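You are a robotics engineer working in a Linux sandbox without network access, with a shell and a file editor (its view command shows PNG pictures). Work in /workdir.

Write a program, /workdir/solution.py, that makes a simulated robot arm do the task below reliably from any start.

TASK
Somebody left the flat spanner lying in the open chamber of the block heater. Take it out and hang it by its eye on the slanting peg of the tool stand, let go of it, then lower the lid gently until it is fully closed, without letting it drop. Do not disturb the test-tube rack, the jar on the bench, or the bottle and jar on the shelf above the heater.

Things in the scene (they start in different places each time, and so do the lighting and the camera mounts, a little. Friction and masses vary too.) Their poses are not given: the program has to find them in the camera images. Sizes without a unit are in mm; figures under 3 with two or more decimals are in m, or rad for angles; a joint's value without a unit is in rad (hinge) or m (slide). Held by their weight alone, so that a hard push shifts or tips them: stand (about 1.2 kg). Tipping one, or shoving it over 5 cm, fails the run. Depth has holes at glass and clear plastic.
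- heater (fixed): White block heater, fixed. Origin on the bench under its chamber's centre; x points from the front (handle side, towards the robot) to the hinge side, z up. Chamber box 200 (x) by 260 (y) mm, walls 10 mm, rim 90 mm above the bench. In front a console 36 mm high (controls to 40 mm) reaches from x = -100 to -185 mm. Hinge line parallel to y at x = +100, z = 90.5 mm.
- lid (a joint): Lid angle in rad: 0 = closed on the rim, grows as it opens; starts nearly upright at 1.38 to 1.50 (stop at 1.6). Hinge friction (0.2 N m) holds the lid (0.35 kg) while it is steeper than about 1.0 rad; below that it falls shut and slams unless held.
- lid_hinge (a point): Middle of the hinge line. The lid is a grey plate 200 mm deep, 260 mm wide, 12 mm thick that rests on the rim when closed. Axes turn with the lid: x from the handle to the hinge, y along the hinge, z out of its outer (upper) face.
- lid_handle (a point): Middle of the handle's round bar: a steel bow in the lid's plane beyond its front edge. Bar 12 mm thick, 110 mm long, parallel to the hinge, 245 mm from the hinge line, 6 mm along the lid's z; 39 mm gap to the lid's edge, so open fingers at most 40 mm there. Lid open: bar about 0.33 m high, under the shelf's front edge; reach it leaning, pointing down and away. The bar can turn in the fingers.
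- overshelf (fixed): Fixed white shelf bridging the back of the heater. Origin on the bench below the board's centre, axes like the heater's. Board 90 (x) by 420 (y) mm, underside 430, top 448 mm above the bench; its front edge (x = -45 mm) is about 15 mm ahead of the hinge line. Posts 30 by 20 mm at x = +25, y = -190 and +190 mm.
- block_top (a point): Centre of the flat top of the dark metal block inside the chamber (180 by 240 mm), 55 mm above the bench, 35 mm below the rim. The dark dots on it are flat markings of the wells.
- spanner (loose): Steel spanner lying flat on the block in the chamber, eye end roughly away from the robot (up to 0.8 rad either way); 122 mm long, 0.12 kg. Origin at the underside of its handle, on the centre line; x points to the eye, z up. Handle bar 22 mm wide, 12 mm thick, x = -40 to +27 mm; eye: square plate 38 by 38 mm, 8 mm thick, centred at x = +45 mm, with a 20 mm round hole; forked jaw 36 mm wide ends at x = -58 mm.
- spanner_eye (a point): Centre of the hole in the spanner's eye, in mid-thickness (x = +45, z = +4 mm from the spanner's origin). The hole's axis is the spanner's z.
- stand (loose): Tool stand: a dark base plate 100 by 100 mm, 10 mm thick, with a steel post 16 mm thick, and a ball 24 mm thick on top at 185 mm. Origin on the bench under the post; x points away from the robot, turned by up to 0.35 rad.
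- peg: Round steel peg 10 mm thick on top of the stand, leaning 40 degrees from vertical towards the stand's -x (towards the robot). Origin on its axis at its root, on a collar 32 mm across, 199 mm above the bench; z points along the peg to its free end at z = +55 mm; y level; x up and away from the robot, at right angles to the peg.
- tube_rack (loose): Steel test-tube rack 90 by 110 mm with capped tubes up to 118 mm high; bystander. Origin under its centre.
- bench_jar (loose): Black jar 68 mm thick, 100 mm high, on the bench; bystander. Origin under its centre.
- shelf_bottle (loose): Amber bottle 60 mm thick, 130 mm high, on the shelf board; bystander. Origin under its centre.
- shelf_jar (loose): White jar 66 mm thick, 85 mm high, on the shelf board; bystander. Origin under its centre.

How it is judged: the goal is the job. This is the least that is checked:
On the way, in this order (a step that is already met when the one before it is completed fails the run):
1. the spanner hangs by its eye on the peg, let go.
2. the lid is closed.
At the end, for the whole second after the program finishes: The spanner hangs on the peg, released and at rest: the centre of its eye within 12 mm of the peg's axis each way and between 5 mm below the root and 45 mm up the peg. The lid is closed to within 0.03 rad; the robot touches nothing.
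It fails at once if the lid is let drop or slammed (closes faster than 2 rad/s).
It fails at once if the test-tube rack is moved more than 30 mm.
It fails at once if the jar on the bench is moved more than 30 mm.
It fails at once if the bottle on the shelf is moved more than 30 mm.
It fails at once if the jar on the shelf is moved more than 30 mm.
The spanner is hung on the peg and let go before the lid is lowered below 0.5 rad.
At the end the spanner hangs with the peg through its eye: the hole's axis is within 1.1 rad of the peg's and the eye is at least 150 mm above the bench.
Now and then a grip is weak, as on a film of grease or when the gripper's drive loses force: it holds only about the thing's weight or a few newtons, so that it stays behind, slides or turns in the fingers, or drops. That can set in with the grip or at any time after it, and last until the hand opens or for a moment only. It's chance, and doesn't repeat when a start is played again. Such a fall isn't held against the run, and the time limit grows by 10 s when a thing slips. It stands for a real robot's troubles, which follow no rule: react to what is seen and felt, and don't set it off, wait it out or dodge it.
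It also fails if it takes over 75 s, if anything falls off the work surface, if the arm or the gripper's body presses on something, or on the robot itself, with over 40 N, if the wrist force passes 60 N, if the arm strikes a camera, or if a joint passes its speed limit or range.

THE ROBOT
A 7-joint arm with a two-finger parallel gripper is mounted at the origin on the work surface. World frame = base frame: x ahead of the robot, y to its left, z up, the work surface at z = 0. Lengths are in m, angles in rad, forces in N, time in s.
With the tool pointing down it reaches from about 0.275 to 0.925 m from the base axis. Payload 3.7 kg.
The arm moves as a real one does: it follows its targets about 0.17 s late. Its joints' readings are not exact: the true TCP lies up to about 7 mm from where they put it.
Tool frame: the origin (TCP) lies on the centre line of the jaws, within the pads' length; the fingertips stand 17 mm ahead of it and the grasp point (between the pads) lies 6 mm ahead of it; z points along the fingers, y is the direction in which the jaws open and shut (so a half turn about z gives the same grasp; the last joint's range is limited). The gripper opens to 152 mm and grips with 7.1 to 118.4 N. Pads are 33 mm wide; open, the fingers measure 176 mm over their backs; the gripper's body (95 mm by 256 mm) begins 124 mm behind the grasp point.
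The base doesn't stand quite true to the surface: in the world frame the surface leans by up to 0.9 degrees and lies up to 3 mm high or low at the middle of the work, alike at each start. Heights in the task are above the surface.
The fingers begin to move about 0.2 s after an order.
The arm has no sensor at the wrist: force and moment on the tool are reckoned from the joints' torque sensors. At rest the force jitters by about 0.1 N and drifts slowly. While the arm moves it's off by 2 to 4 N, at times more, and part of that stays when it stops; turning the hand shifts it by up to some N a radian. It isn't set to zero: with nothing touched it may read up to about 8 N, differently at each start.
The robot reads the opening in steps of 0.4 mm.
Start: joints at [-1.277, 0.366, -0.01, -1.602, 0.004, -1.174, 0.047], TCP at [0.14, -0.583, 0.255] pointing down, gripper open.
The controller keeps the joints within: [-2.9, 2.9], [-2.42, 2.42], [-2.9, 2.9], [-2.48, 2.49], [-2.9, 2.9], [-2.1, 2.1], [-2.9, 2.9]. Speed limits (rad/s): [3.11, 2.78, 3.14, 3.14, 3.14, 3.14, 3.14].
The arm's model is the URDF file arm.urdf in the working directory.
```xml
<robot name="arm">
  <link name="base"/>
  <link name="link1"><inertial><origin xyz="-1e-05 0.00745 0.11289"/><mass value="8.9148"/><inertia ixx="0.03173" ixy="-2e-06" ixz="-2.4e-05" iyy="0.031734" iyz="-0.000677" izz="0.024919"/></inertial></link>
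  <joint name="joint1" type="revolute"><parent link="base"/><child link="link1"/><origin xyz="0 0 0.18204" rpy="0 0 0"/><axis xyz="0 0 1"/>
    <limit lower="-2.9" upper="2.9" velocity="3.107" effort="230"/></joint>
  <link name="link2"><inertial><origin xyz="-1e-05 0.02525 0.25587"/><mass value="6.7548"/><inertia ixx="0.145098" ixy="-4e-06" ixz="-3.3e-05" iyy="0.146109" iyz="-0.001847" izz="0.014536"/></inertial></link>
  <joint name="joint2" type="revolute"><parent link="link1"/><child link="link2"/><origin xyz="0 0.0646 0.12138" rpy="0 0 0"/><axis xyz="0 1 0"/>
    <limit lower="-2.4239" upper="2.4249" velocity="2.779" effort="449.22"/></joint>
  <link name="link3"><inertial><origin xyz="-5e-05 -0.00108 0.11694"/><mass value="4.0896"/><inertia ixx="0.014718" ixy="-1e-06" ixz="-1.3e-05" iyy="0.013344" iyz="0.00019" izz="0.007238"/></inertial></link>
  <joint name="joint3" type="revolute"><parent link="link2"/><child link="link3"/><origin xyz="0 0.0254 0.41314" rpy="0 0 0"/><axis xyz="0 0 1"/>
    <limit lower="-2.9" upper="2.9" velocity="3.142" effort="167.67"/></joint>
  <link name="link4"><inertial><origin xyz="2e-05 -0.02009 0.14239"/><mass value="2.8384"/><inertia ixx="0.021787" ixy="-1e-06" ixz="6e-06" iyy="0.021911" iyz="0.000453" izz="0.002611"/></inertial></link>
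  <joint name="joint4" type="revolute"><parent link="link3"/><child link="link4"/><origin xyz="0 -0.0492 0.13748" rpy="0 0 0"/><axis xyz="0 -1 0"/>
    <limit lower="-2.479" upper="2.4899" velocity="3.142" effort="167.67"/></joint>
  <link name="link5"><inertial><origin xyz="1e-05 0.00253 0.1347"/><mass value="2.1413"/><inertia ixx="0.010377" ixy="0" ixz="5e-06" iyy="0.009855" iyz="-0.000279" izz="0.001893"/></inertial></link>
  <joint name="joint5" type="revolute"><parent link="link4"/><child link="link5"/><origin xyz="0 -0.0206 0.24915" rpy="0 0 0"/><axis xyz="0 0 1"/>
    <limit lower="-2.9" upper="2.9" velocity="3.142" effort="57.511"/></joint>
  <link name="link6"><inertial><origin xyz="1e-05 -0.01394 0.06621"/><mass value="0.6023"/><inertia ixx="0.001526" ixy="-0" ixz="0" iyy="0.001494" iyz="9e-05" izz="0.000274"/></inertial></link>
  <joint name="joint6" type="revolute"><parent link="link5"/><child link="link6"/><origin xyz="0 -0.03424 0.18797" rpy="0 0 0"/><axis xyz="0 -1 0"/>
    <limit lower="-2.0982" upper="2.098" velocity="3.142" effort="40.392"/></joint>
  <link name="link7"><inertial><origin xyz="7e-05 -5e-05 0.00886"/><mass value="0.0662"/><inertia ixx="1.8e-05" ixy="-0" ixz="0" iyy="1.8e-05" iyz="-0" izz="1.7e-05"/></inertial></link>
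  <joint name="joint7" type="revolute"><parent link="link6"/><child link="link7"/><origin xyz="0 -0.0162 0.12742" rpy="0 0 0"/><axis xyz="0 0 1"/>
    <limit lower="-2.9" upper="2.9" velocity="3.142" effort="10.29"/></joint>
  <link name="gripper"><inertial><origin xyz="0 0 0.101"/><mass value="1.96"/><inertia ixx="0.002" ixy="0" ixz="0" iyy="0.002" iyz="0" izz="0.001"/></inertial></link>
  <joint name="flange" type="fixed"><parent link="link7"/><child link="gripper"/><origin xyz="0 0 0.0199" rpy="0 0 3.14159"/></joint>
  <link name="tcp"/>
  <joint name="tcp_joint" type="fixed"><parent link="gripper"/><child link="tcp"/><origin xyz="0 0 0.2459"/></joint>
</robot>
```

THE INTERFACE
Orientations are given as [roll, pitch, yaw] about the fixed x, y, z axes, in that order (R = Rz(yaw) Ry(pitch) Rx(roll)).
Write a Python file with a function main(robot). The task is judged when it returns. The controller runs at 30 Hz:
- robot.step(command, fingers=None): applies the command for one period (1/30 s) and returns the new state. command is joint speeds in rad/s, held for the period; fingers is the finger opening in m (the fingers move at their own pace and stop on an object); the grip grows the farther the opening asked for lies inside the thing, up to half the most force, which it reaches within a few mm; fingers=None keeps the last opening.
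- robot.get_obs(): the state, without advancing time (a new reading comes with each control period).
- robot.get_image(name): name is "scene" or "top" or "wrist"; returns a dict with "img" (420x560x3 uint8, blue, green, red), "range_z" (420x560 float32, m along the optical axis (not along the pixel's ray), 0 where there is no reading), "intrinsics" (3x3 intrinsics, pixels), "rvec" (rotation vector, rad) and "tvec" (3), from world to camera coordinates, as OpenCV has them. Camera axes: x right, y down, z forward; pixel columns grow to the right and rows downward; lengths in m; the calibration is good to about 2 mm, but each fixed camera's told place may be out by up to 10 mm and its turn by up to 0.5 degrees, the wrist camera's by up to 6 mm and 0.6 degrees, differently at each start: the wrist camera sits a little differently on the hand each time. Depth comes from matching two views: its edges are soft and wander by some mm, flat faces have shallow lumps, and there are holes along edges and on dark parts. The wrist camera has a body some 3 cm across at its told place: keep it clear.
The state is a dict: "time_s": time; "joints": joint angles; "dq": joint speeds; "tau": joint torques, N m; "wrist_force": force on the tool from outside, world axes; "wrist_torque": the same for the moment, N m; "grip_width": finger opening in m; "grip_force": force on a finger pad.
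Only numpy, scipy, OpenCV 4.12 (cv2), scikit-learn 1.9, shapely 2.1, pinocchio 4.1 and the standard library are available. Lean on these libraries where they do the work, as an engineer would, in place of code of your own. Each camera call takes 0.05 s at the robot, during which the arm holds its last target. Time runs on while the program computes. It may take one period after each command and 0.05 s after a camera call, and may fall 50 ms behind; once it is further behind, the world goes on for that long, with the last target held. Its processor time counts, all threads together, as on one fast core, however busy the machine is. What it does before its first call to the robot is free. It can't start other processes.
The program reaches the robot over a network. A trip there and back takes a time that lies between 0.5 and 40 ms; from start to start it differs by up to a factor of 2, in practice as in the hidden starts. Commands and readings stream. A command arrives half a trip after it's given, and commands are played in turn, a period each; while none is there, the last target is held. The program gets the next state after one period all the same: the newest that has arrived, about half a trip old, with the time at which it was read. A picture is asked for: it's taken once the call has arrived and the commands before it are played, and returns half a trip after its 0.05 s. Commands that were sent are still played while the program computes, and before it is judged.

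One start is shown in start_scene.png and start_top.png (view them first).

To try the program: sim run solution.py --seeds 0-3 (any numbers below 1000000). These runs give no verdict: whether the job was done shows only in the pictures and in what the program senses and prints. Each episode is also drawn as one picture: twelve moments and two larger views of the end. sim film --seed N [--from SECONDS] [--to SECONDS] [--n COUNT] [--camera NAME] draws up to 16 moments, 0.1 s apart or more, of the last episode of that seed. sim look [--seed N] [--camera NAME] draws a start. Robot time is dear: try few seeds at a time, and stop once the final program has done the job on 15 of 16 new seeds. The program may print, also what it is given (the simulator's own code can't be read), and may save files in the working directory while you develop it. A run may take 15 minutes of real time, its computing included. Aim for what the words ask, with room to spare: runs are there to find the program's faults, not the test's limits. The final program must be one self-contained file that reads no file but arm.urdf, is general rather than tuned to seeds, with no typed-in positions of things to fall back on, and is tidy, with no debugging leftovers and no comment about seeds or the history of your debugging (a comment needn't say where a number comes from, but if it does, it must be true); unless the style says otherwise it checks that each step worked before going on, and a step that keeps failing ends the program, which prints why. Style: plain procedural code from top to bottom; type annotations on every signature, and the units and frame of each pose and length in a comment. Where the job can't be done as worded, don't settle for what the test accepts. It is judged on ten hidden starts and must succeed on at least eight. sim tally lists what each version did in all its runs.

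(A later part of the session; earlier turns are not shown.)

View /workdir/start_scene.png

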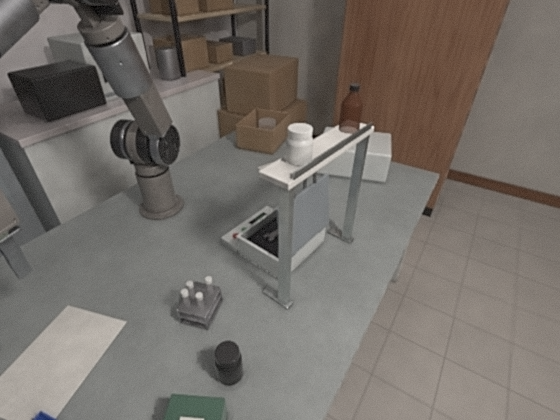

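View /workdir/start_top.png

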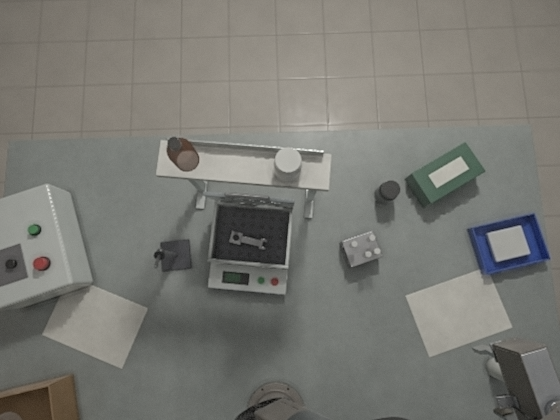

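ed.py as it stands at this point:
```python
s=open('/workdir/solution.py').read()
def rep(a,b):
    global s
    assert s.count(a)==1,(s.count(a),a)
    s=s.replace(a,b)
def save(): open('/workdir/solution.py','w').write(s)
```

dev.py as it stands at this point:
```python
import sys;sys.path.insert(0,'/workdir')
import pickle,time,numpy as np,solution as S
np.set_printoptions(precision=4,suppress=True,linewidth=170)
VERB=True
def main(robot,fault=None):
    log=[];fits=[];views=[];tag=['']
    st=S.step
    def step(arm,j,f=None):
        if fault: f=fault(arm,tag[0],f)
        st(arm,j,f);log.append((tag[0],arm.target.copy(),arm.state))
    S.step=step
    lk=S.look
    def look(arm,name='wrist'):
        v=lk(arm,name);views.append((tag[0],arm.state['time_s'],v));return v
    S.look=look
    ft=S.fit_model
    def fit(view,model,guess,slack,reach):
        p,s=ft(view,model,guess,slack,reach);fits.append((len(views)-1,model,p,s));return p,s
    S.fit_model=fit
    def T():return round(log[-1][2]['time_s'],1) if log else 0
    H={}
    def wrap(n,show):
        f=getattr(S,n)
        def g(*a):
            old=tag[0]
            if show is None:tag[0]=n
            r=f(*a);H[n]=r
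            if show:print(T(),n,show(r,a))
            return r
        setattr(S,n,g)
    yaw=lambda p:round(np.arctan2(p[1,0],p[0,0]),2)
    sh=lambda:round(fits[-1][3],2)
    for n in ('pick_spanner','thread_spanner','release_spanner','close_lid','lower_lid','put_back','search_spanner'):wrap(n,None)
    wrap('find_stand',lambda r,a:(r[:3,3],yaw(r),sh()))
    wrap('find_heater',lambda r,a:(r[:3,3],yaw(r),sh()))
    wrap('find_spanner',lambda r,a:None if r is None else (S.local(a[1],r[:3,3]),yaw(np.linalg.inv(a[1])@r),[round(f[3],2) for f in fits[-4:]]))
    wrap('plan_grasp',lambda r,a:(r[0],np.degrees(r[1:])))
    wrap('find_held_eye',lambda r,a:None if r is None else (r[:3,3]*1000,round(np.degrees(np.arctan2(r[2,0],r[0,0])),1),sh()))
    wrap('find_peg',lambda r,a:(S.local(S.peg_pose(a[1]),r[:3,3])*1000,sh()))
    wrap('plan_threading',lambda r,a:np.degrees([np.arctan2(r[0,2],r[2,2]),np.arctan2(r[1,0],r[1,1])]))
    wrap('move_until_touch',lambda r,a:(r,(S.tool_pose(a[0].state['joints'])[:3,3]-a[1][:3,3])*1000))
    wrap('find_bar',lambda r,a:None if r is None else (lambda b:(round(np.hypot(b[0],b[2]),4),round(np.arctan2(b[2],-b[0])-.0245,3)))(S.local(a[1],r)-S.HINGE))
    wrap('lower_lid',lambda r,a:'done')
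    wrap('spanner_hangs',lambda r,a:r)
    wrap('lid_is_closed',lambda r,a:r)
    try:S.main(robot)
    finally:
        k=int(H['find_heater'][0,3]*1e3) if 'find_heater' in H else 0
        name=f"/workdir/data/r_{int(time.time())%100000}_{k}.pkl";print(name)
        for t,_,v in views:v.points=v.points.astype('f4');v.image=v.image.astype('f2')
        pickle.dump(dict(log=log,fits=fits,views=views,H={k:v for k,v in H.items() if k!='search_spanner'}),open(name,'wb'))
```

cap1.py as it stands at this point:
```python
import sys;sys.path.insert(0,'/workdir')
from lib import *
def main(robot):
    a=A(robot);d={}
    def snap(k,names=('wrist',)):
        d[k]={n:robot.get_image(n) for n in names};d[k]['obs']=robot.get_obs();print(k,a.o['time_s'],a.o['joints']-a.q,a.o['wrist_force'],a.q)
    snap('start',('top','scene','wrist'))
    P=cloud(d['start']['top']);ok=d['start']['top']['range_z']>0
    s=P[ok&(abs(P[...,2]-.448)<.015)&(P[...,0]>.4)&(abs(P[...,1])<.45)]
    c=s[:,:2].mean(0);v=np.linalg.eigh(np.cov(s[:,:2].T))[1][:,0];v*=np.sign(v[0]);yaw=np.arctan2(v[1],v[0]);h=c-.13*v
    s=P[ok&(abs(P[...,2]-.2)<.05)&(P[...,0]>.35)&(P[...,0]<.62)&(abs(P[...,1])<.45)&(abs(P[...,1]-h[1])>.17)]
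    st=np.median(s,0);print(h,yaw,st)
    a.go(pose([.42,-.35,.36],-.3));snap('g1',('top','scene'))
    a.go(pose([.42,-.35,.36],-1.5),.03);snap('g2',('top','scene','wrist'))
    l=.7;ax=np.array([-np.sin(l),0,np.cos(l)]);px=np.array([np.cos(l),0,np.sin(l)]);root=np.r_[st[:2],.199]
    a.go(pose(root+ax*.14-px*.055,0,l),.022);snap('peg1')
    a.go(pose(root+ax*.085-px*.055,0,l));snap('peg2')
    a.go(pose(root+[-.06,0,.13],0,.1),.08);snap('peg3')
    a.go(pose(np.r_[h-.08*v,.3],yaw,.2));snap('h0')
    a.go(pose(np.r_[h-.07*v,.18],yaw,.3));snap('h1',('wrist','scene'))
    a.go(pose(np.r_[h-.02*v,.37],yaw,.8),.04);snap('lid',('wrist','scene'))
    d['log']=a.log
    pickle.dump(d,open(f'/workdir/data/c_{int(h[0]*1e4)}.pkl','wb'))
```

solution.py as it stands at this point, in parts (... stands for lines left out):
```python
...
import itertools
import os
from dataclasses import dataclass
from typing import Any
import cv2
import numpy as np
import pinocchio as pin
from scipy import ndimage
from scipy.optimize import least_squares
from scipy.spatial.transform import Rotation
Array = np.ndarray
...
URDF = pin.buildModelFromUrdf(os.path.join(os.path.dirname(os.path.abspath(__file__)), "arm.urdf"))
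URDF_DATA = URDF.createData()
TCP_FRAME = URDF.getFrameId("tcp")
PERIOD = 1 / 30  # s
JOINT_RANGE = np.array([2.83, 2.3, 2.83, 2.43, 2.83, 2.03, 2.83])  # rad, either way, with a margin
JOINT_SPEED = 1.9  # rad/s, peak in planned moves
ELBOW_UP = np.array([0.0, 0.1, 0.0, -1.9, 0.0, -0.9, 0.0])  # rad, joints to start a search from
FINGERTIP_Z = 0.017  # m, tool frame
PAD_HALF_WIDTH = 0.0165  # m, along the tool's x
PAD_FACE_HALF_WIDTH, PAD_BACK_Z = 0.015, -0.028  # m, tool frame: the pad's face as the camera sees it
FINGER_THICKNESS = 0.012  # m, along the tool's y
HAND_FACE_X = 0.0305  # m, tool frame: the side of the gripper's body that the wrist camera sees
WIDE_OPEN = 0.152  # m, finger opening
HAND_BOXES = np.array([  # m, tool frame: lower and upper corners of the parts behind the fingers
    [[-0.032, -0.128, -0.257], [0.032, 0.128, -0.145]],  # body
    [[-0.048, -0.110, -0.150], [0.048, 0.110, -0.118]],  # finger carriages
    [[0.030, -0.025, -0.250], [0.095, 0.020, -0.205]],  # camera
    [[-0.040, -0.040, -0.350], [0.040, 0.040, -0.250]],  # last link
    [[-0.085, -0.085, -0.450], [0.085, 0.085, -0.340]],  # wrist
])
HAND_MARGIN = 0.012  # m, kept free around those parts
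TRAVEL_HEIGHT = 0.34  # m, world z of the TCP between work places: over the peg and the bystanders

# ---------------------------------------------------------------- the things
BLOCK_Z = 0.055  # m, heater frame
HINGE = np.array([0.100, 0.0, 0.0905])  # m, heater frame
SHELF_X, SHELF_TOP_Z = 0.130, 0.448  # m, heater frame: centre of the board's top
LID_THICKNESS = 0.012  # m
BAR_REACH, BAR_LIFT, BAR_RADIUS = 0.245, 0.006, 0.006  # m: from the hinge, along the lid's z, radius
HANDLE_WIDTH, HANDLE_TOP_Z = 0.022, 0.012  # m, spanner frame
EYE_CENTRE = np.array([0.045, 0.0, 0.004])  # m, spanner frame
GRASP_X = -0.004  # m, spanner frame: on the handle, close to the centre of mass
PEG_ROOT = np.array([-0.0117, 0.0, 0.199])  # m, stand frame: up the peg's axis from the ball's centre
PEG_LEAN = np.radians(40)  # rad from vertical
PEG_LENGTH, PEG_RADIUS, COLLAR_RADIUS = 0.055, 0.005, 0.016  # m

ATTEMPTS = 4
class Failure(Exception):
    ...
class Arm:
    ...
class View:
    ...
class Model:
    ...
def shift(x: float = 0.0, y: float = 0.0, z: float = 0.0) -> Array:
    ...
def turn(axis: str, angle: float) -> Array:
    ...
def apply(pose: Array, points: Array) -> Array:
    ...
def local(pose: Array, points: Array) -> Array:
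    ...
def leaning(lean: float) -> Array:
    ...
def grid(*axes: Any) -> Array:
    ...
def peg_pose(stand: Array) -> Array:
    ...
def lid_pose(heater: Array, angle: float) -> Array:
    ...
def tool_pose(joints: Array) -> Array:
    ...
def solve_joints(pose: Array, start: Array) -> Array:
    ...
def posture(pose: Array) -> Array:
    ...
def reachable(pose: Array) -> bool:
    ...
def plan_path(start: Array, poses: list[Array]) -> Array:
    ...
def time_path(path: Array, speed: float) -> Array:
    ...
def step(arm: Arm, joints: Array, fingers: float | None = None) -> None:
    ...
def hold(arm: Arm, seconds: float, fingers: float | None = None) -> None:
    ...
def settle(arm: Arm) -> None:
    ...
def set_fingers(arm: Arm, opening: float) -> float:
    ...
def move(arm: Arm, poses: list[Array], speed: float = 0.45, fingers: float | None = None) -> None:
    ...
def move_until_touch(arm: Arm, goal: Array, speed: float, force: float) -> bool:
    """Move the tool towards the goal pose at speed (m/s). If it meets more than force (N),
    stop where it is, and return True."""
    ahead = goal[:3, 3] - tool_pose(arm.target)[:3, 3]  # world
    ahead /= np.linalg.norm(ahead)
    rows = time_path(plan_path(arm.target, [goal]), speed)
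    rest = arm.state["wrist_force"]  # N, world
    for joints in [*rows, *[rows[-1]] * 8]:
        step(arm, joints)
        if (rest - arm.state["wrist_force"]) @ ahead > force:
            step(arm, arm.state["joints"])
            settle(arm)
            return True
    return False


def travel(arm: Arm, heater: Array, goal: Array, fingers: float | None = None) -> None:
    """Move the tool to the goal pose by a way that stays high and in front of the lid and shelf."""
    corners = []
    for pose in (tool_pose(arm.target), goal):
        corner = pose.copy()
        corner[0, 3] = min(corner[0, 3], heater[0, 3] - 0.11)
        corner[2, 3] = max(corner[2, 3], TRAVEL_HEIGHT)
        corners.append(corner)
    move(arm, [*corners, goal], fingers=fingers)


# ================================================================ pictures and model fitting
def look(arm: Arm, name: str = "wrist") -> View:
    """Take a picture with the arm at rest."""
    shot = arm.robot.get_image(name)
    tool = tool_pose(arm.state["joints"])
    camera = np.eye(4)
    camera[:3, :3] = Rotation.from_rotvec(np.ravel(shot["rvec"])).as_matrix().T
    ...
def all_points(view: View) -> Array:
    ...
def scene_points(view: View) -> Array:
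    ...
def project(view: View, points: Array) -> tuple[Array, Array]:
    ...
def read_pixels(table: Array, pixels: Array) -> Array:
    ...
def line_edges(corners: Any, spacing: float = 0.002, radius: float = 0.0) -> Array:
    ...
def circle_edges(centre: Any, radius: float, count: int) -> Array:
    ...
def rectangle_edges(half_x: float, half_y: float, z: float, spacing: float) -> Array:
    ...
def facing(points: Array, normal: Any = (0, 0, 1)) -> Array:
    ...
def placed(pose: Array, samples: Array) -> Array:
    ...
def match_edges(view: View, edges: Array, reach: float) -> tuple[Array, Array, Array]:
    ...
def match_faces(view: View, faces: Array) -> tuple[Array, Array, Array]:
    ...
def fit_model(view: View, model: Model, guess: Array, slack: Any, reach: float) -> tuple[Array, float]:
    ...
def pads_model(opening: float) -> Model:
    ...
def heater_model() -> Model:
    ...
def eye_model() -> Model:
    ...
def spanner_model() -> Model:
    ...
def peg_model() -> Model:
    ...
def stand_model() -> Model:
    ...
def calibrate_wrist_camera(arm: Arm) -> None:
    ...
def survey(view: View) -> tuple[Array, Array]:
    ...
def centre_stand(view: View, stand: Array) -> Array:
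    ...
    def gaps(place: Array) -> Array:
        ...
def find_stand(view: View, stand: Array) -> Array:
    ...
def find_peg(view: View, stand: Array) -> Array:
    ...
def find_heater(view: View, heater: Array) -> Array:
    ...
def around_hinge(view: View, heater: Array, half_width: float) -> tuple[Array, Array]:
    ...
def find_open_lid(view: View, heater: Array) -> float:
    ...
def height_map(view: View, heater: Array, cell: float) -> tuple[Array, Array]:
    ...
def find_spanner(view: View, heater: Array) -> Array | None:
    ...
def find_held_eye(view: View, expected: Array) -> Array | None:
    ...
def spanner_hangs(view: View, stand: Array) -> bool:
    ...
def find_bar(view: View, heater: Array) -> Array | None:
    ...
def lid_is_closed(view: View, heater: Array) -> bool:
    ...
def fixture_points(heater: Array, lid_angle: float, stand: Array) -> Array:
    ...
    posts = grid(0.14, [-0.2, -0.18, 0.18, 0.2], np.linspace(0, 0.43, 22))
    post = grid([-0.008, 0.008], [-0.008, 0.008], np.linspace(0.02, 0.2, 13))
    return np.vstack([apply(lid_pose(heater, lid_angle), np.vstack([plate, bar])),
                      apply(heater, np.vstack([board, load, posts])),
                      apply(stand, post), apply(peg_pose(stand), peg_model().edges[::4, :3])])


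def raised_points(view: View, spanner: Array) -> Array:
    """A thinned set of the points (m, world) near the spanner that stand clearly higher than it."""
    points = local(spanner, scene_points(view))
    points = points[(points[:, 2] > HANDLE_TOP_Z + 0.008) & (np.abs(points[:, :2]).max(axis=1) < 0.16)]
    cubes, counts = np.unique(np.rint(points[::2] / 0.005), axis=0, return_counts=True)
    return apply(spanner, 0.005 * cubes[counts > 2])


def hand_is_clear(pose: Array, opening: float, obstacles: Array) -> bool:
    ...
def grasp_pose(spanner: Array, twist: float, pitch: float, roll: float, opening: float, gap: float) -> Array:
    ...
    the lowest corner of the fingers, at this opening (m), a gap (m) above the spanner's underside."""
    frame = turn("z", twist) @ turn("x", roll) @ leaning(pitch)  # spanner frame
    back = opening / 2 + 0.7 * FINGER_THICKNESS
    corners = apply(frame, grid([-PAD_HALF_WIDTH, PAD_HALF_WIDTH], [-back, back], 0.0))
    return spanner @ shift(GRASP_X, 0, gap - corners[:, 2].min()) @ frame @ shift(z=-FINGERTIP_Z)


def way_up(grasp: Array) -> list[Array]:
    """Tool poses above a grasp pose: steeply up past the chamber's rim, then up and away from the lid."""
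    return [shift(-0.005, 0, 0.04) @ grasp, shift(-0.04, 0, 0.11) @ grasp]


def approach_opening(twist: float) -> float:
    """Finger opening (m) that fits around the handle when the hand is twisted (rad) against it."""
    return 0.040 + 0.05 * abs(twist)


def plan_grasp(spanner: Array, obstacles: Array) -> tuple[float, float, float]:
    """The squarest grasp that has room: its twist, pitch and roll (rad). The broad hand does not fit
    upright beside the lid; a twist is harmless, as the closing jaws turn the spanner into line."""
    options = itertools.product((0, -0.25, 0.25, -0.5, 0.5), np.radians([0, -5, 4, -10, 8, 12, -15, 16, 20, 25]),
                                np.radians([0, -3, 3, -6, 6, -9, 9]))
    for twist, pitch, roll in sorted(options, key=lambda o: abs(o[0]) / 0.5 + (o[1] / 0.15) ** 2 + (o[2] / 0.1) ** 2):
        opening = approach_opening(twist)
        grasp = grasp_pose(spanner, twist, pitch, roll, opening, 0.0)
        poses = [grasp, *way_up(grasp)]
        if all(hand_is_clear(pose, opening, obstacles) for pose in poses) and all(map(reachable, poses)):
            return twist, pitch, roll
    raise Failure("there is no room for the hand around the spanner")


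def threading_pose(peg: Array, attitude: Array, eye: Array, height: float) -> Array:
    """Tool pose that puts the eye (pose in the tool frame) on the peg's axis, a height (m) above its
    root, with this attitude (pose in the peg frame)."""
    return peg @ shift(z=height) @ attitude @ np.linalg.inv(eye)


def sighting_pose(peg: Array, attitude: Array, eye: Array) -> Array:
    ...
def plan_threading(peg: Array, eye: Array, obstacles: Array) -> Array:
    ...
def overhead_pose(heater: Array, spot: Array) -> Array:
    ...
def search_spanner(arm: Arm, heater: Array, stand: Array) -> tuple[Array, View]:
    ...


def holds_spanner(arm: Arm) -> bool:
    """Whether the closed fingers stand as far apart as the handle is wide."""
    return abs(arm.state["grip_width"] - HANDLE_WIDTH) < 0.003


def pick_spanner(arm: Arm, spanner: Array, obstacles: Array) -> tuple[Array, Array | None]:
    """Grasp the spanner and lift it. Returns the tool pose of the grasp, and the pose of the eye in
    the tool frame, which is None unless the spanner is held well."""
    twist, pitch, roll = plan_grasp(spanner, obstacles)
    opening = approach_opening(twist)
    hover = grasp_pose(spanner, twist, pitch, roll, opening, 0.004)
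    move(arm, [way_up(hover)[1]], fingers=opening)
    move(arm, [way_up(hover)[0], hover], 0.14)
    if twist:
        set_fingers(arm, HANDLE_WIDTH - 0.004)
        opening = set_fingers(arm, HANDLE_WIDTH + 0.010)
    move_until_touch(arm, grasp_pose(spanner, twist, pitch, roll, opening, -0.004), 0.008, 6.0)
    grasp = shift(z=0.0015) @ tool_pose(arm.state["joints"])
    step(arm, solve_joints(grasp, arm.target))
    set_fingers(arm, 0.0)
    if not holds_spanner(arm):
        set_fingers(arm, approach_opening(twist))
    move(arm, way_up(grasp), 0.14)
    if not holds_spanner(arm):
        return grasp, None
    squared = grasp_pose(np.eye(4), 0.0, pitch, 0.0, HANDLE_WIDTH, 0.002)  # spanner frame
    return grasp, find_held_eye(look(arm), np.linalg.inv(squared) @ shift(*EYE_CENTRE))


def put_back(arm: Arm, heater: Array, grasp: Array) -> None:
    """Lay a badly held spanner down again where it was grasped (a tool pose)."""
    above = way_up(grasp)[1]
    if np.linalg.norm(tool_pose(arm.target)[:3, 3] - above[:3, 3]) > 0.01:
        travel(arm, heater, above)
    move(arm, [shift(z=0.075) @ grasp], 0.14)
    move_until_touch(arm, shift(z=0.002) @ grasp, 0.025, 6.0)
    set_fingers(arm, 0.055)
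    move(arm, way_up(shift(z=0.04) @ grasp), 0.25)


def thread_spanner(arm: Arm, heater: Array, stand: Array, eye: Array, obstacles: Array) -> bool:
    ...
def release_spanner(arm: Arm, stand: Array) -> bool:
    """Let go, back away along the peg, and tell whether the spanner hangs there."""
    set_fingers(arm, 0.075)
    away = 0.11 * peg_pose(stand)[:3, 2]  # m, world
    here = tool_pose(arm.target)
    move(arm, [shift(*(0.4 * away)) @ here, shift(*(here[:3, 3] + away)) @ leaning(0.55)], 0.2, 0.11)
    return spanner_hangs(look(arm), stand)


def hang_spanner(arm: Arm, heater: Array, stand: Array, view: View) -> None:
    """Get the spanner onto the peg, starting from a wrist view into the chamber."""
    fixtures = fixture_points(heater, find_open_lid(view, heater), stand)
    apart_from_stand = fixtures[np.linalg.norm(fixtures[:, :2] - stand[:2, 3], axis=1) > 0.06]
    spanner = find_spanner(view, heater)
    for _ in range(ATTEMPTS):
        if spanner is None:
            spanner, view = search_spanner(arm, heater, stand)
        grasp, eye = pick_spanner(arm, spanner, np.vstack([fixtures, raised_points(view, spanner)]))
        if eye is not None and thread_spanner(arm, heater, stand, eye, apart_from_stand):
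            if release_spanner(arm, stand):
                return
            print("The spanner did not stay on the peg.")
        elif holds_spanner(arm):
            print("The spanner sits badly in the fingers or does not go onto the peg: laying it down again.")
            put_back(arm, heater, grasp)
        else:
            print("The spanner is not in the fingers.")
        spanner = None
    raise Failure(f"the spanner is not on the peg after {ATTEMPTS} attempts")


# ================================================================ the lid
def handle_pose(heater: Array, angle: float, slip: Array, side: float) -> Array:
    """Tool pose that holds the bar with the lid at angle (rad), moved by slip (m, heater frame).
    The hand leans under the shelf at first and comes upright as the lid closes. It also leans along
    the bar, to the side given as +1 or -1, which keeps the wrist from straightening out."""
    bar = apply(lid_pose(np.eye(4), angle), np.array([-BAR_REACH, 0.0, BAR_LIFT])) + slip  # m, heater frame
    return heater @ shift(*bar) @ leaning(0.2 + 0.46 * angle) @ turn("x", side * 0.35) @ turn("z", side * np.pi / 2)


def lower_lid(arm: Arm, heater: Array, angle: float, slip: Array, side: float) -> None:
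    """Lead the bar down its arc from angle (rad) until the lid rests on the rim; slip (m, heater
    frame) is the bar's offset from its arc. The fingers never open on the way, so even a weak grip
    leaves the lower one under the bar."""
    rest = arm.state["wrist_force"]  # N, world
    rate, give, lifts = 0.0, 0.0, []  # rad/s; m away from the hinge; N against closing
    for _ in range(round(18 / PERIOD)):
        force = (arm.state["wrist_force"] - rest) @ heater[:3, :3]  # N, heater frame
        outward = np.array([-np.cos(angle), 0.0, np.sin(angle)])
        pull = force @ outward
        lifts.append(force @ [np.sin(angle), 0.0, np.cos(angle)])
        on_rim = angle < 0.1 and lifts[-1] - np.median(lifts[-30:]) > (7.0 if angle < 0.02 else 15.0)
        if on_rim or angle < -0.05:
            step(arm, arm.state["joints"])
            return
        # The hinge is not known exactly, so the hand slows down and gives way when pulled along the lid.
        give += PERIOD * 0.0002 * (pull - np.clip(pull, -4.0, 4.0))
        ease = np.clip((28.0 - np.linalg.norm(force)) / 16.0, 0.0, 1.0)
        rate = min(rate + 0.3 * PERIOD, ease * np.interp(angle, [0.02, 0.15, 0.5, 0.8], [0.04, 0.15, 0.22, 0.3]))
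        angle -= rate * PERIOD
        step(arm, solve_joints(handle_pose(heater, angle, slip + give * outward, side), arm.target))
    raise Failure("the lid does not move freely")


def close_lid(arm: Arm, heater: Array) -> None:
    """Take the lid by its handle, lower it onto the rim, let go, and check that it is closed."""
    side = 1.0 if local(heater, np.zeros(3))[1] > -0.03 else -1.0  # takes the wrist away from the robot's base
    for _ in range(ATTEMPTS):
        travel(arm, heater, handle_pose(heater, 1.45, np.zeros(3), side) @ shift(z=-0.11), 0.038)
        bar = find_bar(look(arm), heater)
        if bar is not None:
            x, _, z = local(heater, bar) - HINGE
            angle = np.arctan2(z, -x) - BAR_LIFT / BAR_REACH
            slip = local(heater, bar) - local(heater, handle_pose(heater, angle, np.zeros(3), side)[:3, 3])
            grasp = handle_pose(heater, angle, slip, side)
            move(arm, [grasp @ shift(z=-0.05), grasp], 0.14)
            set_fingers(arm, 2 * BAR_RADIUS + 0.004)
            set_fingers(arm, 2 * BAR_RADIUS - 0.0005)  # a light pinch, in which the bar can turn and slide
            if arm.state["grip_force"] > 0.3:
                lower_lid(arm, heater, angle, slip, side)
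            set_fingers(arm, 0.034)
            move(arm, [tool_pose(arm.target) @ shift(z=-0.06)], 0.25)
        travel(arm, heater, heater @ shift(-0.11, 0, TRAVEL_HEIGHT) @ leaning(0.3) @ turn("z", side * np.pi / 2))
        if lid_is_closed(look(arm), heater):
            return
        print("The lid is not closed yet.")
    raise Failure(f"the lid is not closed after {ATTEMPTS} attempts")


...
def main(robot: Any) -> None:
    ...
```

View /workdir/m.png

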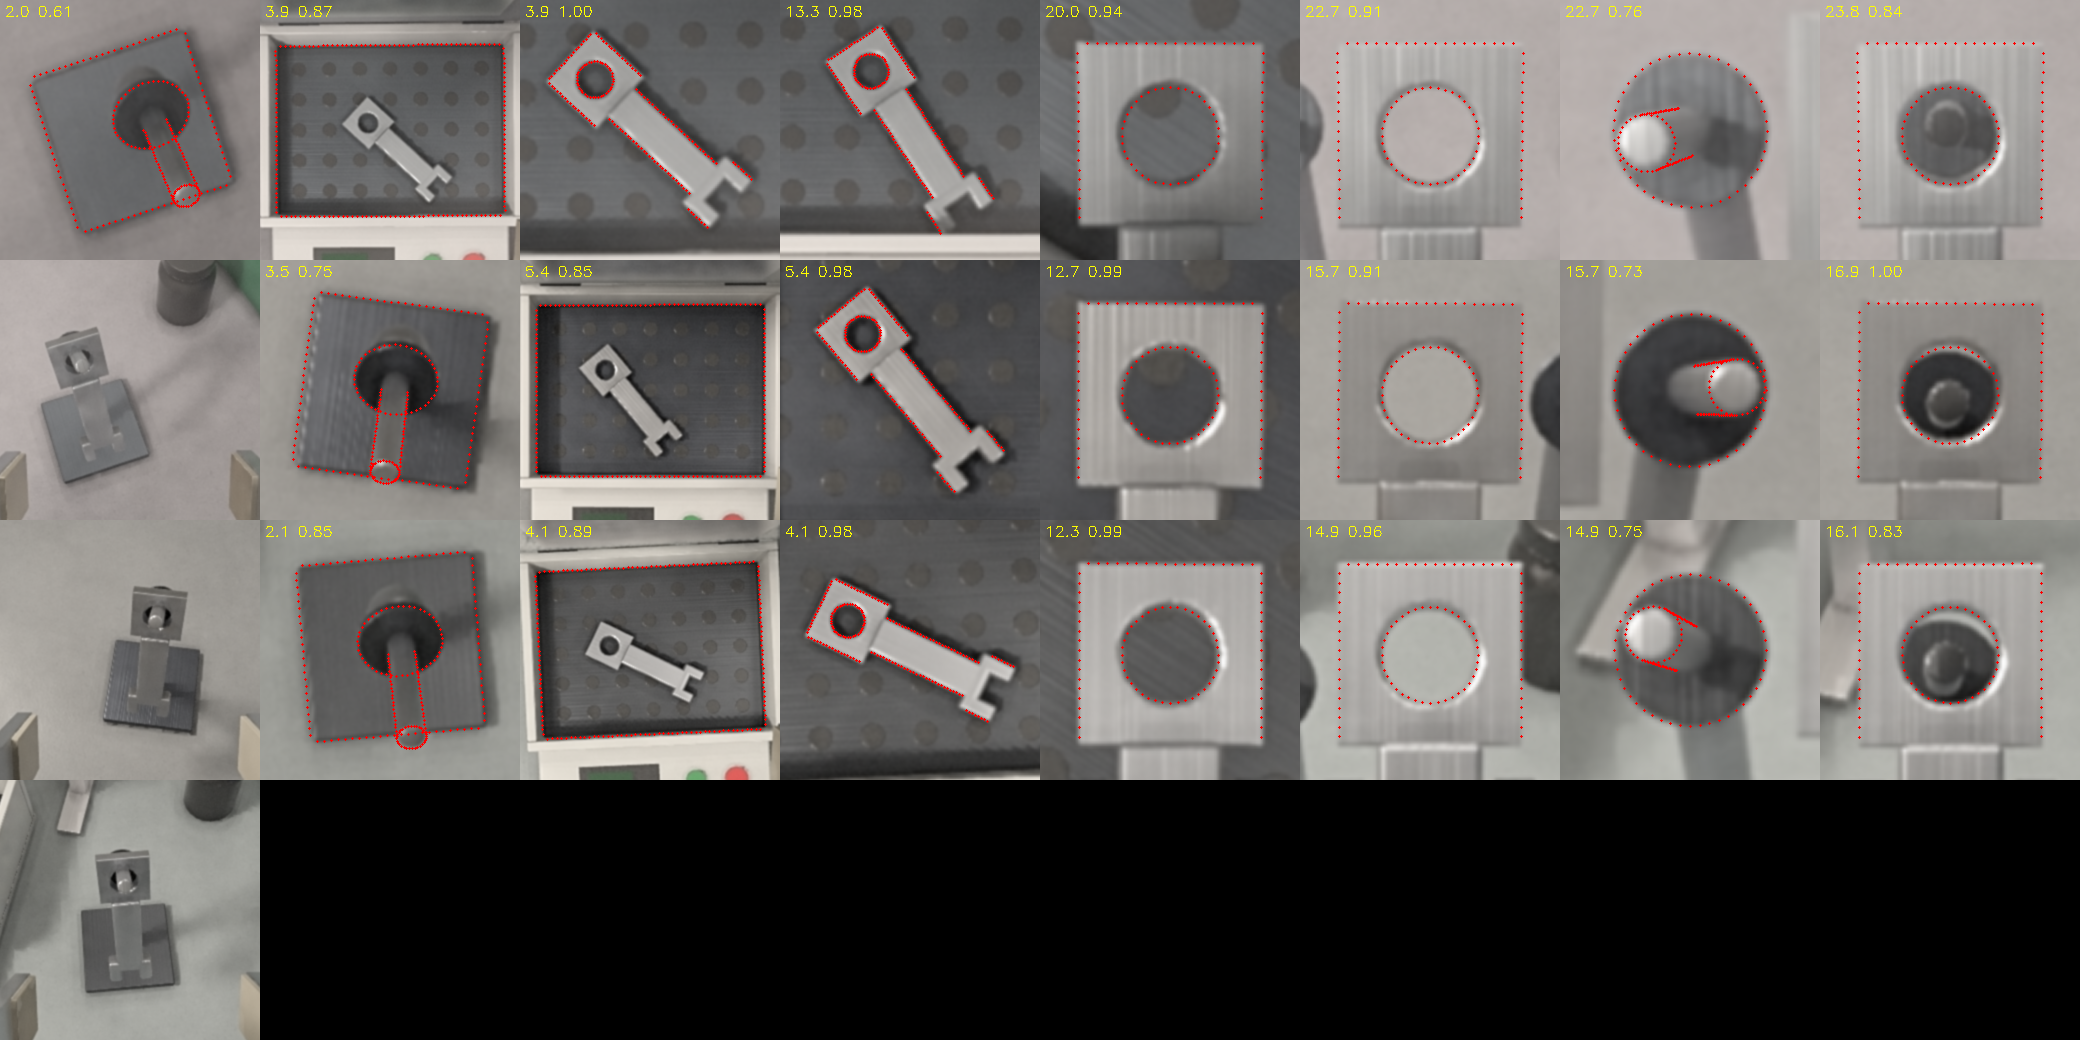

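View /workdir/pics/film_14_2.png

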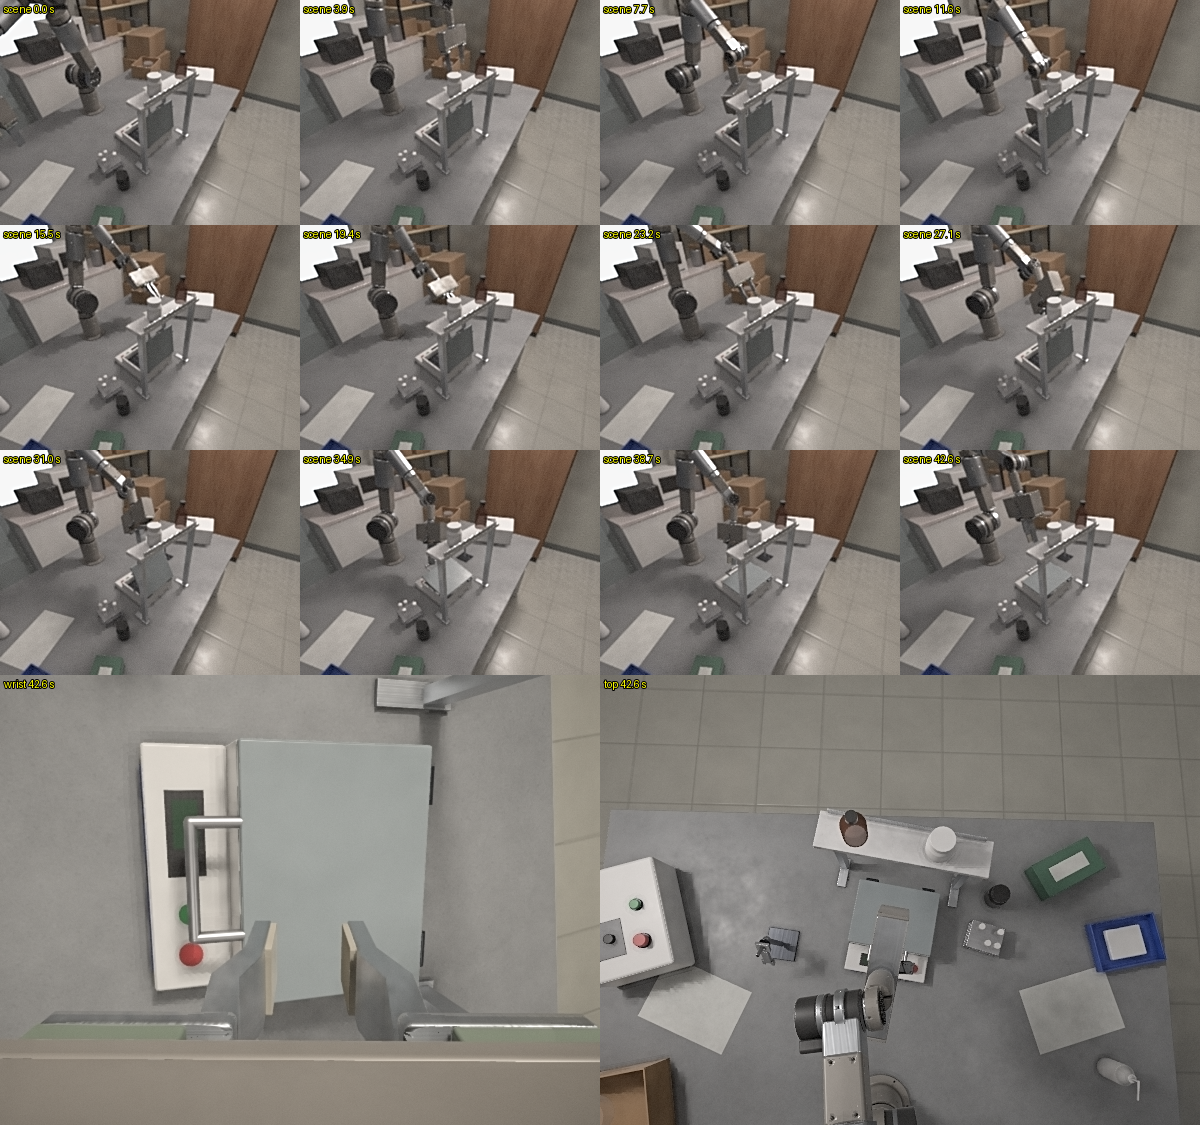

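```bash
cd /workdir; python3 - <<'E'
from ed import *
import ed
def block(a,b,new):
    i=ed.s.index(a);j=ed.s.index(b,i);ed.s=ed.s[:i]+new+ed.s[j:]
block("def travel(","# ================================================================ pictures",'''def raised(heater: Array, pose: Array) -> Array:
    """The tool pose moved up and back to where the hand can pass over things and in front of the lid."""
    corner = pose.copy()
    corner[0, 3] = min(pose[0, 3], heater[0, 3] - 0.11)
    corner[2, 3] = max(pose[2, 3], TRAVEL_HEIGHT)
    return corner


def travel(arm: Arm, heater: Array, goal: Array, fingers: float | None = None) -> None:
    """Move the tool to the goal pose by the high way; fingers is an opening (m)."""
    move(arm, [raised(heater, tool_pose(arm.target)), raised(heater, goal), goal], fingers=fingers)


''')
rep("def raised_points(","def nearby_points(");rep("raised_points(view, spanner)","nearby_points(view, spanner)")
block("def way_up(","def approach_opening(",'''def spanner_is_clear(spanner: Array, margin: float, obstacles: Array) -> bool:
    """Whether the spanner at this pose can rise out of the chamber a margin (m) away from the points (m, world)."""
    x, y, z = local(spanner, obstacles).T
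    return not np.any((x > -0.058 - margin) & (x < 0.064 + margin) & (np.abs(y) < 0.019 + margin) & (z < 0.05))


def lift_offset(spanner: Array, obstacles: Array) -> Array:
    """Translation (pose, world axes) that lifts the spanner past the rim without scraping a wall."""
    for y, x in itertools.product((0.0, -0.01, 0.01), (-0.006, 0.0, 0.006, 0.012)):  # m, world
        if spanner_is_clear(shift(x, y) @ spanner, 0.009, obstacles):
            return shift(x, y, 0.045)
    return shift(z=0.045)


def standoff(grasp: Array) -> Array:
    """Tool pose above a grasp pose and away from the lid."""
    return shift(-0.04, 0, 0.11) @ grasp


''')
block("def plan_grasp(","def threading_pose(",'''def plan_grasp(heater: Array, spanner: Array, obstacles: Array) -> tuple[float, float, float, Array]:
    """The squarest grasp that has room: its twist, pitch and roll (rad) and its lift offset. The broad
    hand does not fit upright beside the lid; the closing jaws turn the spanner by the twist."""
    turned = {twist: spanner @ shift(GRASP_X) @ turn("z", twist) @ shift(-GRASP_X) for twist in (0, -0.25, 0.25, -0.5, 0.5)}
    lifts = {twist: lift_offset(pose, obstacles) for twist, pose in turned.items()
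             if twist == 0 or spanner_is_clear(pose, 0.0, obstacles)}
    options = itertools.product(lifts, np.radians([0, 4, 8, 12, 16, 20, 25, -5, -10, -15, -20, -25]),
                                np.radians([0, -3, 3, -6, 6, -9, 9, -12, 12]))
    for twist, pitch, roll in sorted(options, key=lambda o: abs(o[0]) / 0.5 + (o[1] / 0.15) ** 2 + (o[2] / 0.1) ** 2):
        opening = approach_opening(twist)
        grasp = grasp_pose(spanner, twist, pitch, roll, opening, 0.0)
        corners = [grasp, lifts[twist] @ grasp, standoff(grasp), raised(heater, standoff(grasp))]
        way = itertools.chain(corners[:2], np.linspace(corners[2], corners[3], 6))
        if all(hand_is_clear(pose, opening, obstacles) for pose in way) and all(map(reachable, corners)):
            return twist, pitch, roll, lifts[twist]
    raise Failure("there is no room for the hand around the spanner")


''')
rep("def pick_spanner(arm: Arm, spanner","def pick_spanner(arm: Arm, heater: Array, spanner")
rep("pick_spanner(arm, spanner,","pick_spanner(arm, heater, spanner,")
rep("twist, pitch, roll = plan_grasp(spanner, obstacles)","twist, pitch, roll, lift = plan_grasp(heater, spanner, obstacles)")
rep('''    move(arm, [way_up(hover)[1]], fingers=opening)
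    move(arm, [way_up(hover)[0], hover], 0.14)
''','''    travel(arm, heater, standoff(hover), opening)
    move(arm, [lift @ hover, hover], 0.14)
''')
rep("move(arm, way_up(grasp), 0.14)","move(arm, [lift @ grasp, standoff(grasp)], 0.11)")
block("    above = way_up(grasp)[1]","    move(arm, [shift(z=0.075)",'''    if np.linalg.norm(tool_pose(arm.target)[:3, 3] - standoff(grasp)[:3, 3]) > 0.01:
        travel(arm, heater, standoff(grasp))
''')
rep("move(arm, way_up(shift(z=0.04) @ grasp), 0.25)","move(arm, [shift(z=0.075) @ grasp, standoff(grasp)], 0.25)")
block("    set_fingers(arm, 0.075)","    return spanner_hangs(",'''    set_fingers(arm, 0.075)
    peg = peg_pose(stand)
    backed = shift(*(0.045 * peg[:3, 2])) @ tool_pose(arm.target)
    move(arm, [backed, shift(*apply(peg, np.array([-0.045, 0.0, 0.145]))) @ leaning(0.55)], 0.2, 0.11)
''')
block("        if eye is not None and thread_spanner","        spanner = None\n    raise",'''        threaded = eye is not None and thread_spanner(arm, heater, stand, eye, apart_from_stand)
        lost_at_peg = not holds_spanner(arm) and np.linalg.norm(arm.last_gripped - peg_pose(stand)[:3, 3]) < 0.11
        if threaded or lost_at_peg:
            if release_spanner(arm, stand):
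                return
            print("The spanner did not stay on the peg.")
        elif holds_spanner(arm):
            print("The spanner sits badly in the fingers or does not go onto the peg: laying it down again.")
            put_back(arm, heater, grasp)
        else:
            print("The spanner is not in the fingers.")
''')
# lid
rep('''    return heater @ shift(*bar) @ leaning(0.2 + 0.46 * angle) @ turn("x", side * 0.35) @ turn("z", side * np.pi / 2)''',
'''    attitude = leaning(0.2 + 0.46 * angle) @ turn("x", side * 0.35) @ turn("z", side * np.pi / 2)
    return heater @ shift(*bar) @ attitude @ shift(z=-BAR_IN_HAND_Z)''')
rep("HANDLE_WIDTH, HANDLE_TOP_Z =","BAR_IN_HAND_Z = -0.007  # m, tool frame: deep in the pads, as the turning bar creeps towards their tips\nHANDLE_WIDTH, HANDLE_TOP_Z =")
rep("slip = local(heater, bar) - local(heater, handle_pose(heater, angle, np.zeros(3), side)[:3, 3])","slip = local(heater, bar) - bar_on_arc(angle)  # m, heater frame")
rep("    bar = apply(lid_pose(np.eye(4), angle), np.array([-BAR_REACH, 0.0, BAR_LIFT])) + slip  # m, heater frame\n","")
rep("heater @ shift(*bar) @ attitude","heater @ shift(*(bar_on_arc(angle) + slip)) @ attitude")
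rep("def handle_pose(",'''def bar_on_arc(angle: float) -> Array:
    """Middle of the handle's bar (m, heater frame) with the lid at angle (rad)."""
    return apply(lid_pose(np.eye(4), angle), np.array([-BAR_REACH, 0.0, BAR_LIFT]))


def handle_pose(''')
rep("@ shift(z=-0.11), 0.038)","@ shift(z=-0.12), 0.030)")
rep("2 * BAR_RADIUS - 0.0005","2 * BAR_RADIUS - 0.00028")
rep("angle < -0.05","angle < -0.07")
rep("on_rim = angle < 0.1 and lifts[-1] - np.median(lifts[-30:]) > (7.0 if angle < 0.02 else 15.0)","on_rim = angle < 0.1 and lifts[-1] - np.median(lifts[-30:]) > (8.0 if angle < 0.02 else 15.0)")
rep("np.clip((28.0 - np.linalg.norm(force)) / 16.0","np.clip((30.0 - np.linalg.norm(force[[0, 2]])) / 16.0")
rep("set_fingers(arm, 0.034)","set_fingers(arm, 0.030)")
save()
E
sed -i 's/(r\[0\],np.degrees(r\[1:\]))/(r[0],np.degrees(r[1:3]),r[3][:2,3])/' dev.py
cat > mc.py <<'E'
import numpy as np,solution as S,time,collections
np.set_printoptions(precision=3,suppress=True,linewidth=170)
rng=np.random.default_rng(0)
def walls(h):
    e=S.rectangle_edges(.091,.121,0,.005)[:,:3];o=S.rectangle_edges(.1,.13,0,.005)[:,:3]
    return S.apply(h,np.vstack([e+[0,0,.078],e+[0,0,.09],o+[0,0,.09]]))
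for mode in ('chamber','anychamber','stand'):
  res=collections.Counter();tt=[];P=[]
  for i in range(120):
    h=S.shift(rng.uniform(.57,.62),rng.uniform(-.06,.08))@S.turn('z',rng.uniform(-.2,.2));sg=rng.choice([-1,1])
    st=S.shift(rng.uniform(.45,.53),sg*rng.uniform(.29,.35))@S.turn('z',rng.uniform(-.35,.35));th=rng.uniform(1.38,1.5)
    if mode=='chamber':sp=h@S.shift(rng.uniform(-.03,-.005),rng.uniform(-.03,.03),.055)@S.turn('z',rng.uniform(.2,1.45))
    elif mode=='anychamber':sp=h@S.shift(rng.uniform(-.03,.02),rng.uniform(-.05,.05),.055)@S.turn('z',rng.uniform(-1.6,1.6))
    else:sp=st@S.shift(rng.uniform(-.17,-.07),rng.uniform(-.08,.08))@S.turn('z',rng.uniform(-3.14,3.14))
    F=S.fixture_points(h,th,st);O=np.vstack([F,walls(h)]);t=time.time();stage='grasp'
    try:
        tw,p,r,l=S.plan_grasp(h,sp,O);tt.append(time.time()-t);P.append(np.degrees([p,abs(r)]));g=S.grasp_pose(sp,tw,p,r,.04,0)
        stage='path1';q=S.posture(S.overhead_pose(h,sp[:3,3]));Q=S.plan_path(q,[S.raised(h,S.tool_pose(q)),S.raised(h,S.standoff(g)),S.standoff(g),l@g,g,S.standoff(g)])
        stage='thread';eye=np.linalg.inv(S.grasp_pose(np.eye(4),0,p,0,.022,.002))@S.shift(*S.EYE_CENTRE);peg=S.peg_pose(st)
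        a=S.plan_threading(peg,eye,F[np.linalg.norm(F[:,:2]-st[:2,3],axis=1)>.06]);s=S.sighting_pose(peg,a,eye)
        stage='path2';Q=S.plan_path(Q[-1],[S.raised(h,S.standoff(g)),S.raised(h,s),s]);m=Q[:,5].max()
        stage='path3';e=S.threading_pose(peg,a,eye,.014);b=S.shift(*S.apply(peg,np.array([-0.045, 0.0, 0.145]))) @ S.leaning(0.55)
        Q=S.plan_path(Q[-1],[S.threading_pose(peg,a,eye,.073),e,S.shift(*(0.045 * peg[:3, 2]))@e,b]);m=max(m,Q[:,5].max())
        stage='path4';side=1. if S.local(h,np.zeros(3))[1]>-.03 else -1.;v=S.handle_pose(h,1.45,np.zeros(3),side)@S.shift(z=-.12);g=S.handle_pose(h,th,np.zeros(3),side)
        Q=S.plan_path(Q[-1],[S.raised(h,b),S.raised(h,v),v,g]);m=max(m,Q[:,5].max())
        if not all(S.hand_is_clear(S.tool_pose(q),.03,F) for q in Q[:-10]):res['hit4']+=1
        stage='path5';e=S.handle_pose(h,0,np.zeros(3),side);f=h @ S.shift(-0.11, 0, .34) @ S.leaning(0.3) @ S.turn("z", side * np.pi / 2)
        Q=S.plan_path(S.posture(e),[e@S.shift(z=-.06),S.raised(h,e@S.shift(z=-.06)),f])
        res['ok' if m<-.1 else 'singular']+=1
    except S.Failure as e:res[stage]+=1
  print(mode,res,np.percentile(tt,[50,100]),np.percentile(P,[50,90,100],axis=0).T)
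E
python3 mc.py
```

```text
chamber Counter({'ok': 120}) [0.01 0.05] [[ 8. 12. 20.]
 [ 3.  6. 12.]]
anychamber Counter({'ok': 115, 'grasp': 5}) [0.015 0.064] [[12. 20. 25.]
 [ 3.  9. 12.]]
stand Counter({'ok': 120}) [0.004 0.073] [[ 0.  4. 16.]
 [ 0.  3.  9.]]
```

```bash
cd /workdir; python3 - <<'E'
from ed import *
import ed
def block(a,b,new):
    i=ed.s.index(a);j=ed.s.index(b,i);ed.s=ed.s[:i]+new+ed.s[j:]
block("    if twist:\n        set_fingers","    set_fingers(arm, 0.0)",'''    grasp = touch_down(arm)
    if twist or roll:  # a first squeeze lines the spanner up, so that narrower jaws can go lower
        set_fingers(arm, set_fingers(arm, HANDLE_WIDTH - 0.004) + 0.008)
        grasp = touch_down(arm)
''')
rep("def pick_spanner(",'''def touch_down(arm: Arm) -> Array:
    """Lower the fingertips until they touch, ease off again, and return that tool pose."""
    move_until_touch(arm, shift(z=-0.009) @ tool_pose(arm.target), 0.009, 6.0)
    pose = shift(z=0.0015) @ tool_pose(arm.state["joints"])
    step(arm, solve_joints(pose, arm.target))
    return pose


def pick_spanner(''')
rep("opening, 0.004)","opening, 0.003)")
rep('''            step(arm, arm.state["joints"])
            settle(arm)
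            return True''','''            step(arm, arm.state["joints"])
            hold(arm, 0.15)
            return True''')
save()
E
cat > mk.py <<'E'
import sys
n,t0,dur,w=sys.argv[1:5]
open(f'f_{n}.py','w').write(f'''import sys;sys.path.insert(0,'/workdir')
import dev
c=[0]
def fault(arm,tag,f):
    if tag=='thread_spanner':
        c[0]+=1
        if {t0}*30<=c[0]<({t0}+{dur})*30:return {w}
        if ({t0}+{dur})*30<=c[0]<({t0}+{dur})*30+2:return 0.0
    return f
def main(robot):dev.main(robot,fault)
''')
E
python3 mk.py a 0.9 0.4 0.03; python3 mk.py b 2.6 0.4 0.03;  python3 mk.py c 1.2 0.4 0.022
sim run f_a.py --seeds 3; sim run f_b.py --seeds 4; sim run f_c.py --seeds 5
```

```text
seed 3: stopped at 37.38 s: the force at the wrist passed 60 N (37.38 s, 1.04 s of it while the program computed)
  peaks (forces smoothed over 0.04 s; joint_speed as a share of its limit): {'wrist_N': 60.02, 'joint_speed': 0.61}
  printed:
    3.4 find_stand (array([ 0.5306,  0.302 , -0.0042]), np.float64(0.27), 0.79)
    5.3 find_heater (array([ 0.5707, -0.0451, -0.    ]), np.float64(0.03), 0.78)
    5.3 find_spanner (array([-0.0215,  0.0143,  0.055 ]), np.float64(0.87), [0.98, 0.98, 0.63, 0.63])
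    5.3 plan_grasp (-0.5, array([12.,  0.]), array([0.006, 0.   ]))
    10.2 move_until_touch (True, array([0.7876, 0.1848, 4.2474]))
    12.2 move_until_touch (True, array([0.536 , 0.2628, 7.2788]))
    The spanner is not in the fingers.
    16.6 find_spanner (array([-0.027 ,  0.016 ,  0.0547]), np.float64(0.37), [0.98, 0.98, 0.52, 0.52])
    16.6 plan_grasp (0, array([12.,  0.]), array([0.012, 0.   ]))
    21.3 move_until_touch (True, array([0.8988, 0.3133, 4.8493]))
    23.7 find_held_eye (array([48.211 , -0.0239, 26.9782]), np.float64(13.0), 1.0)
    23.7 plan_threading [ 12. -45.]
    The spanner is not in the fingers.
    29.2 find_spanner (array([-0.2906,  0.0414, -0.0005]), np.float64(-2.38), [0.64, 0.45, 0.6, 0.45])
    29.2 plan_grasp (0, array([12., -6.]), array([-0.006,  0.   ]))
    35.3 move_until_touch (True, array([ 0.8069, -0.0487,  3.3401]))
    37.4 move_until_touch (True, array([1.6764, 0.3764, 6.5143]))
    /workdir/data/r_20186_570.pkl
seed 3 drawn, picture: /workdir/pics/film_15_3.png
1 run
seed 4: stopped at 12.69 s: the force at the wrist passed 60 N (12.69 s, 0.28 s of it while the program computed)
  peaks (forces smoothed over 0.04 s; joint_speed as a share of its limit): {'wrist_N': 60.39, 'joint_speed': 0.54}
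  printed:
    3.5 find_stand (array([ 0.5284,  0.3201, -0.0068]), np.float64(-0.01), 0.83)
    5.3 find_heater (array([ 0.6063, -0.003 , -0.0032]), np.float64(-0.16), 0.84)
    5.3 find_spanner (array([-0.0136,  0.0436,  0.0546]), np.float64(1.37), [0.99, 0.63, 0.99, 0.31])
    5.3 plan_grasp (-0.5, array([12., -6.]), array([-0.006,  0.   ]))
    10.0 move_until_touch (True, array([ 0.8034, -0.1453,  6.737 ]))
    12.3 move_until_touch (True, array([ 2.8938, -0.8061,  5.6247]))
    /workdir/data/r_20196_606.pkl
seed 4 drawn, picture: /workdir/pics/film_16_4.png
1 run
seed 5: stopped at 51.38 s: the program stopped with an error, or used up its computing time (51.38 s, 0.46 s of it while the program computed)
  peaks (forces smoothed over 0.04 s; joint_speed as a share of its limit): {'wrist_N': 44.94, 'joint_speed': 0.59}
  printed:
    Traceback (most recent call last):
      File "/workdir/f_c.py", line 10, in main
        def main(robot):dev.main(robot,fault)
                        ~~~~~~~~^^^^^^^^^^^^^
      File "/workdir/dev.py", line 51, in main
        pickle.dump(dict(log=log,fits=fits,views=views,H={k:v for k,v in H.items() if k!='search_spanner'}),open(name,'wb'))
        ~~~~~~~~~~~^^^^^^^^^^^^^^^^^^^^^^^^^^^^^^^^^^^^^^^^^^^^^^^^^^^^^^^^^^^^^^^^^^^^^^^^^^^^^^^^^^^^^^^^^^^^^^^^^^^^^^^^^
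    OSError: [Errno 27] File too large
    2.0 find_stand (array([ 0.5187, -0.3425, -0.0023]), np.float64(0.11), 0.76)
    4.0 find_heater (array([ 0.6033,  0.0434, -0.0071]), np.float64(-0.09), 0.86)
    4.0 find_spanner (array([-0.0204, -0.0004,  0.0547]), np.float64(0.5), [1.0, 1.0, 0.65, 1.0])
    4.0 plan_grasp (0, array([4., 0.]), array([0., 0.]))
    8.8 move_until_touch (True, array([ 1.5511,  0.1337, 10.8556]))
    11.2 find_held_eye (array([46.7145,  0.0568, 19.5535]), np.float64(2.7), 0.96)
    11.2 plan_threading [0. 0.]
    The spanner is not in the fingers.
    16.0 find_spanner (array([-0.1218, -0.4548,  0.0057]), np.float64(1.0), [0.74, 0.02, 0.73, 0.0])
    16.0 plan_grasp (-0.5, array([0., 3.]), array([-0.006,  0.   ]))
    20.6 move_until_touch (True, array([ 0.872 , -0.3676,  7.0016]))
    23.0 move_until_touch (True, array([ 2.5755, -0.8989,  5.7885]))
    25.3 find_held_eye (array([42.4537,  0.444 , 11.3104]), np.float64(-1.2), 0.81)
    25.3 plan_threading [0. 0.]
    27.4 find_held_eye (array([42.4157,  0.2119,  9.992 ]), np.float64(-1.4), 0.93)
    27.4 find_peg (array([2.7564, 0.6112, 0.3752]), 0.81)
    27.4 plan_threading [0. 0.]
    28.6 find_held_eye (array([42.3402,  0.1764, 10.0156]), np.float64(-1.2), 0.93)
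    30.7 move_until_touch (False, array([ 0.2807, -0.3868,  0.6749]))
    32.1 move_until_touch (False, array([ 0.3032, -0.4029,  0.738 ]))
    34.4 spanner_hangs True
    The spanner hangs on the peg.
    37.1 find_bar (np.float64(0.2484), np.float64(1.459))
    47.7 lower_lid done
    51.3 lid_is_closed True
    The lid is closed.
    /workdir/data/r_20234_603.pkl
seed 5 drawn, picture: /workdir/pics/film_17_5.png
1 run
```

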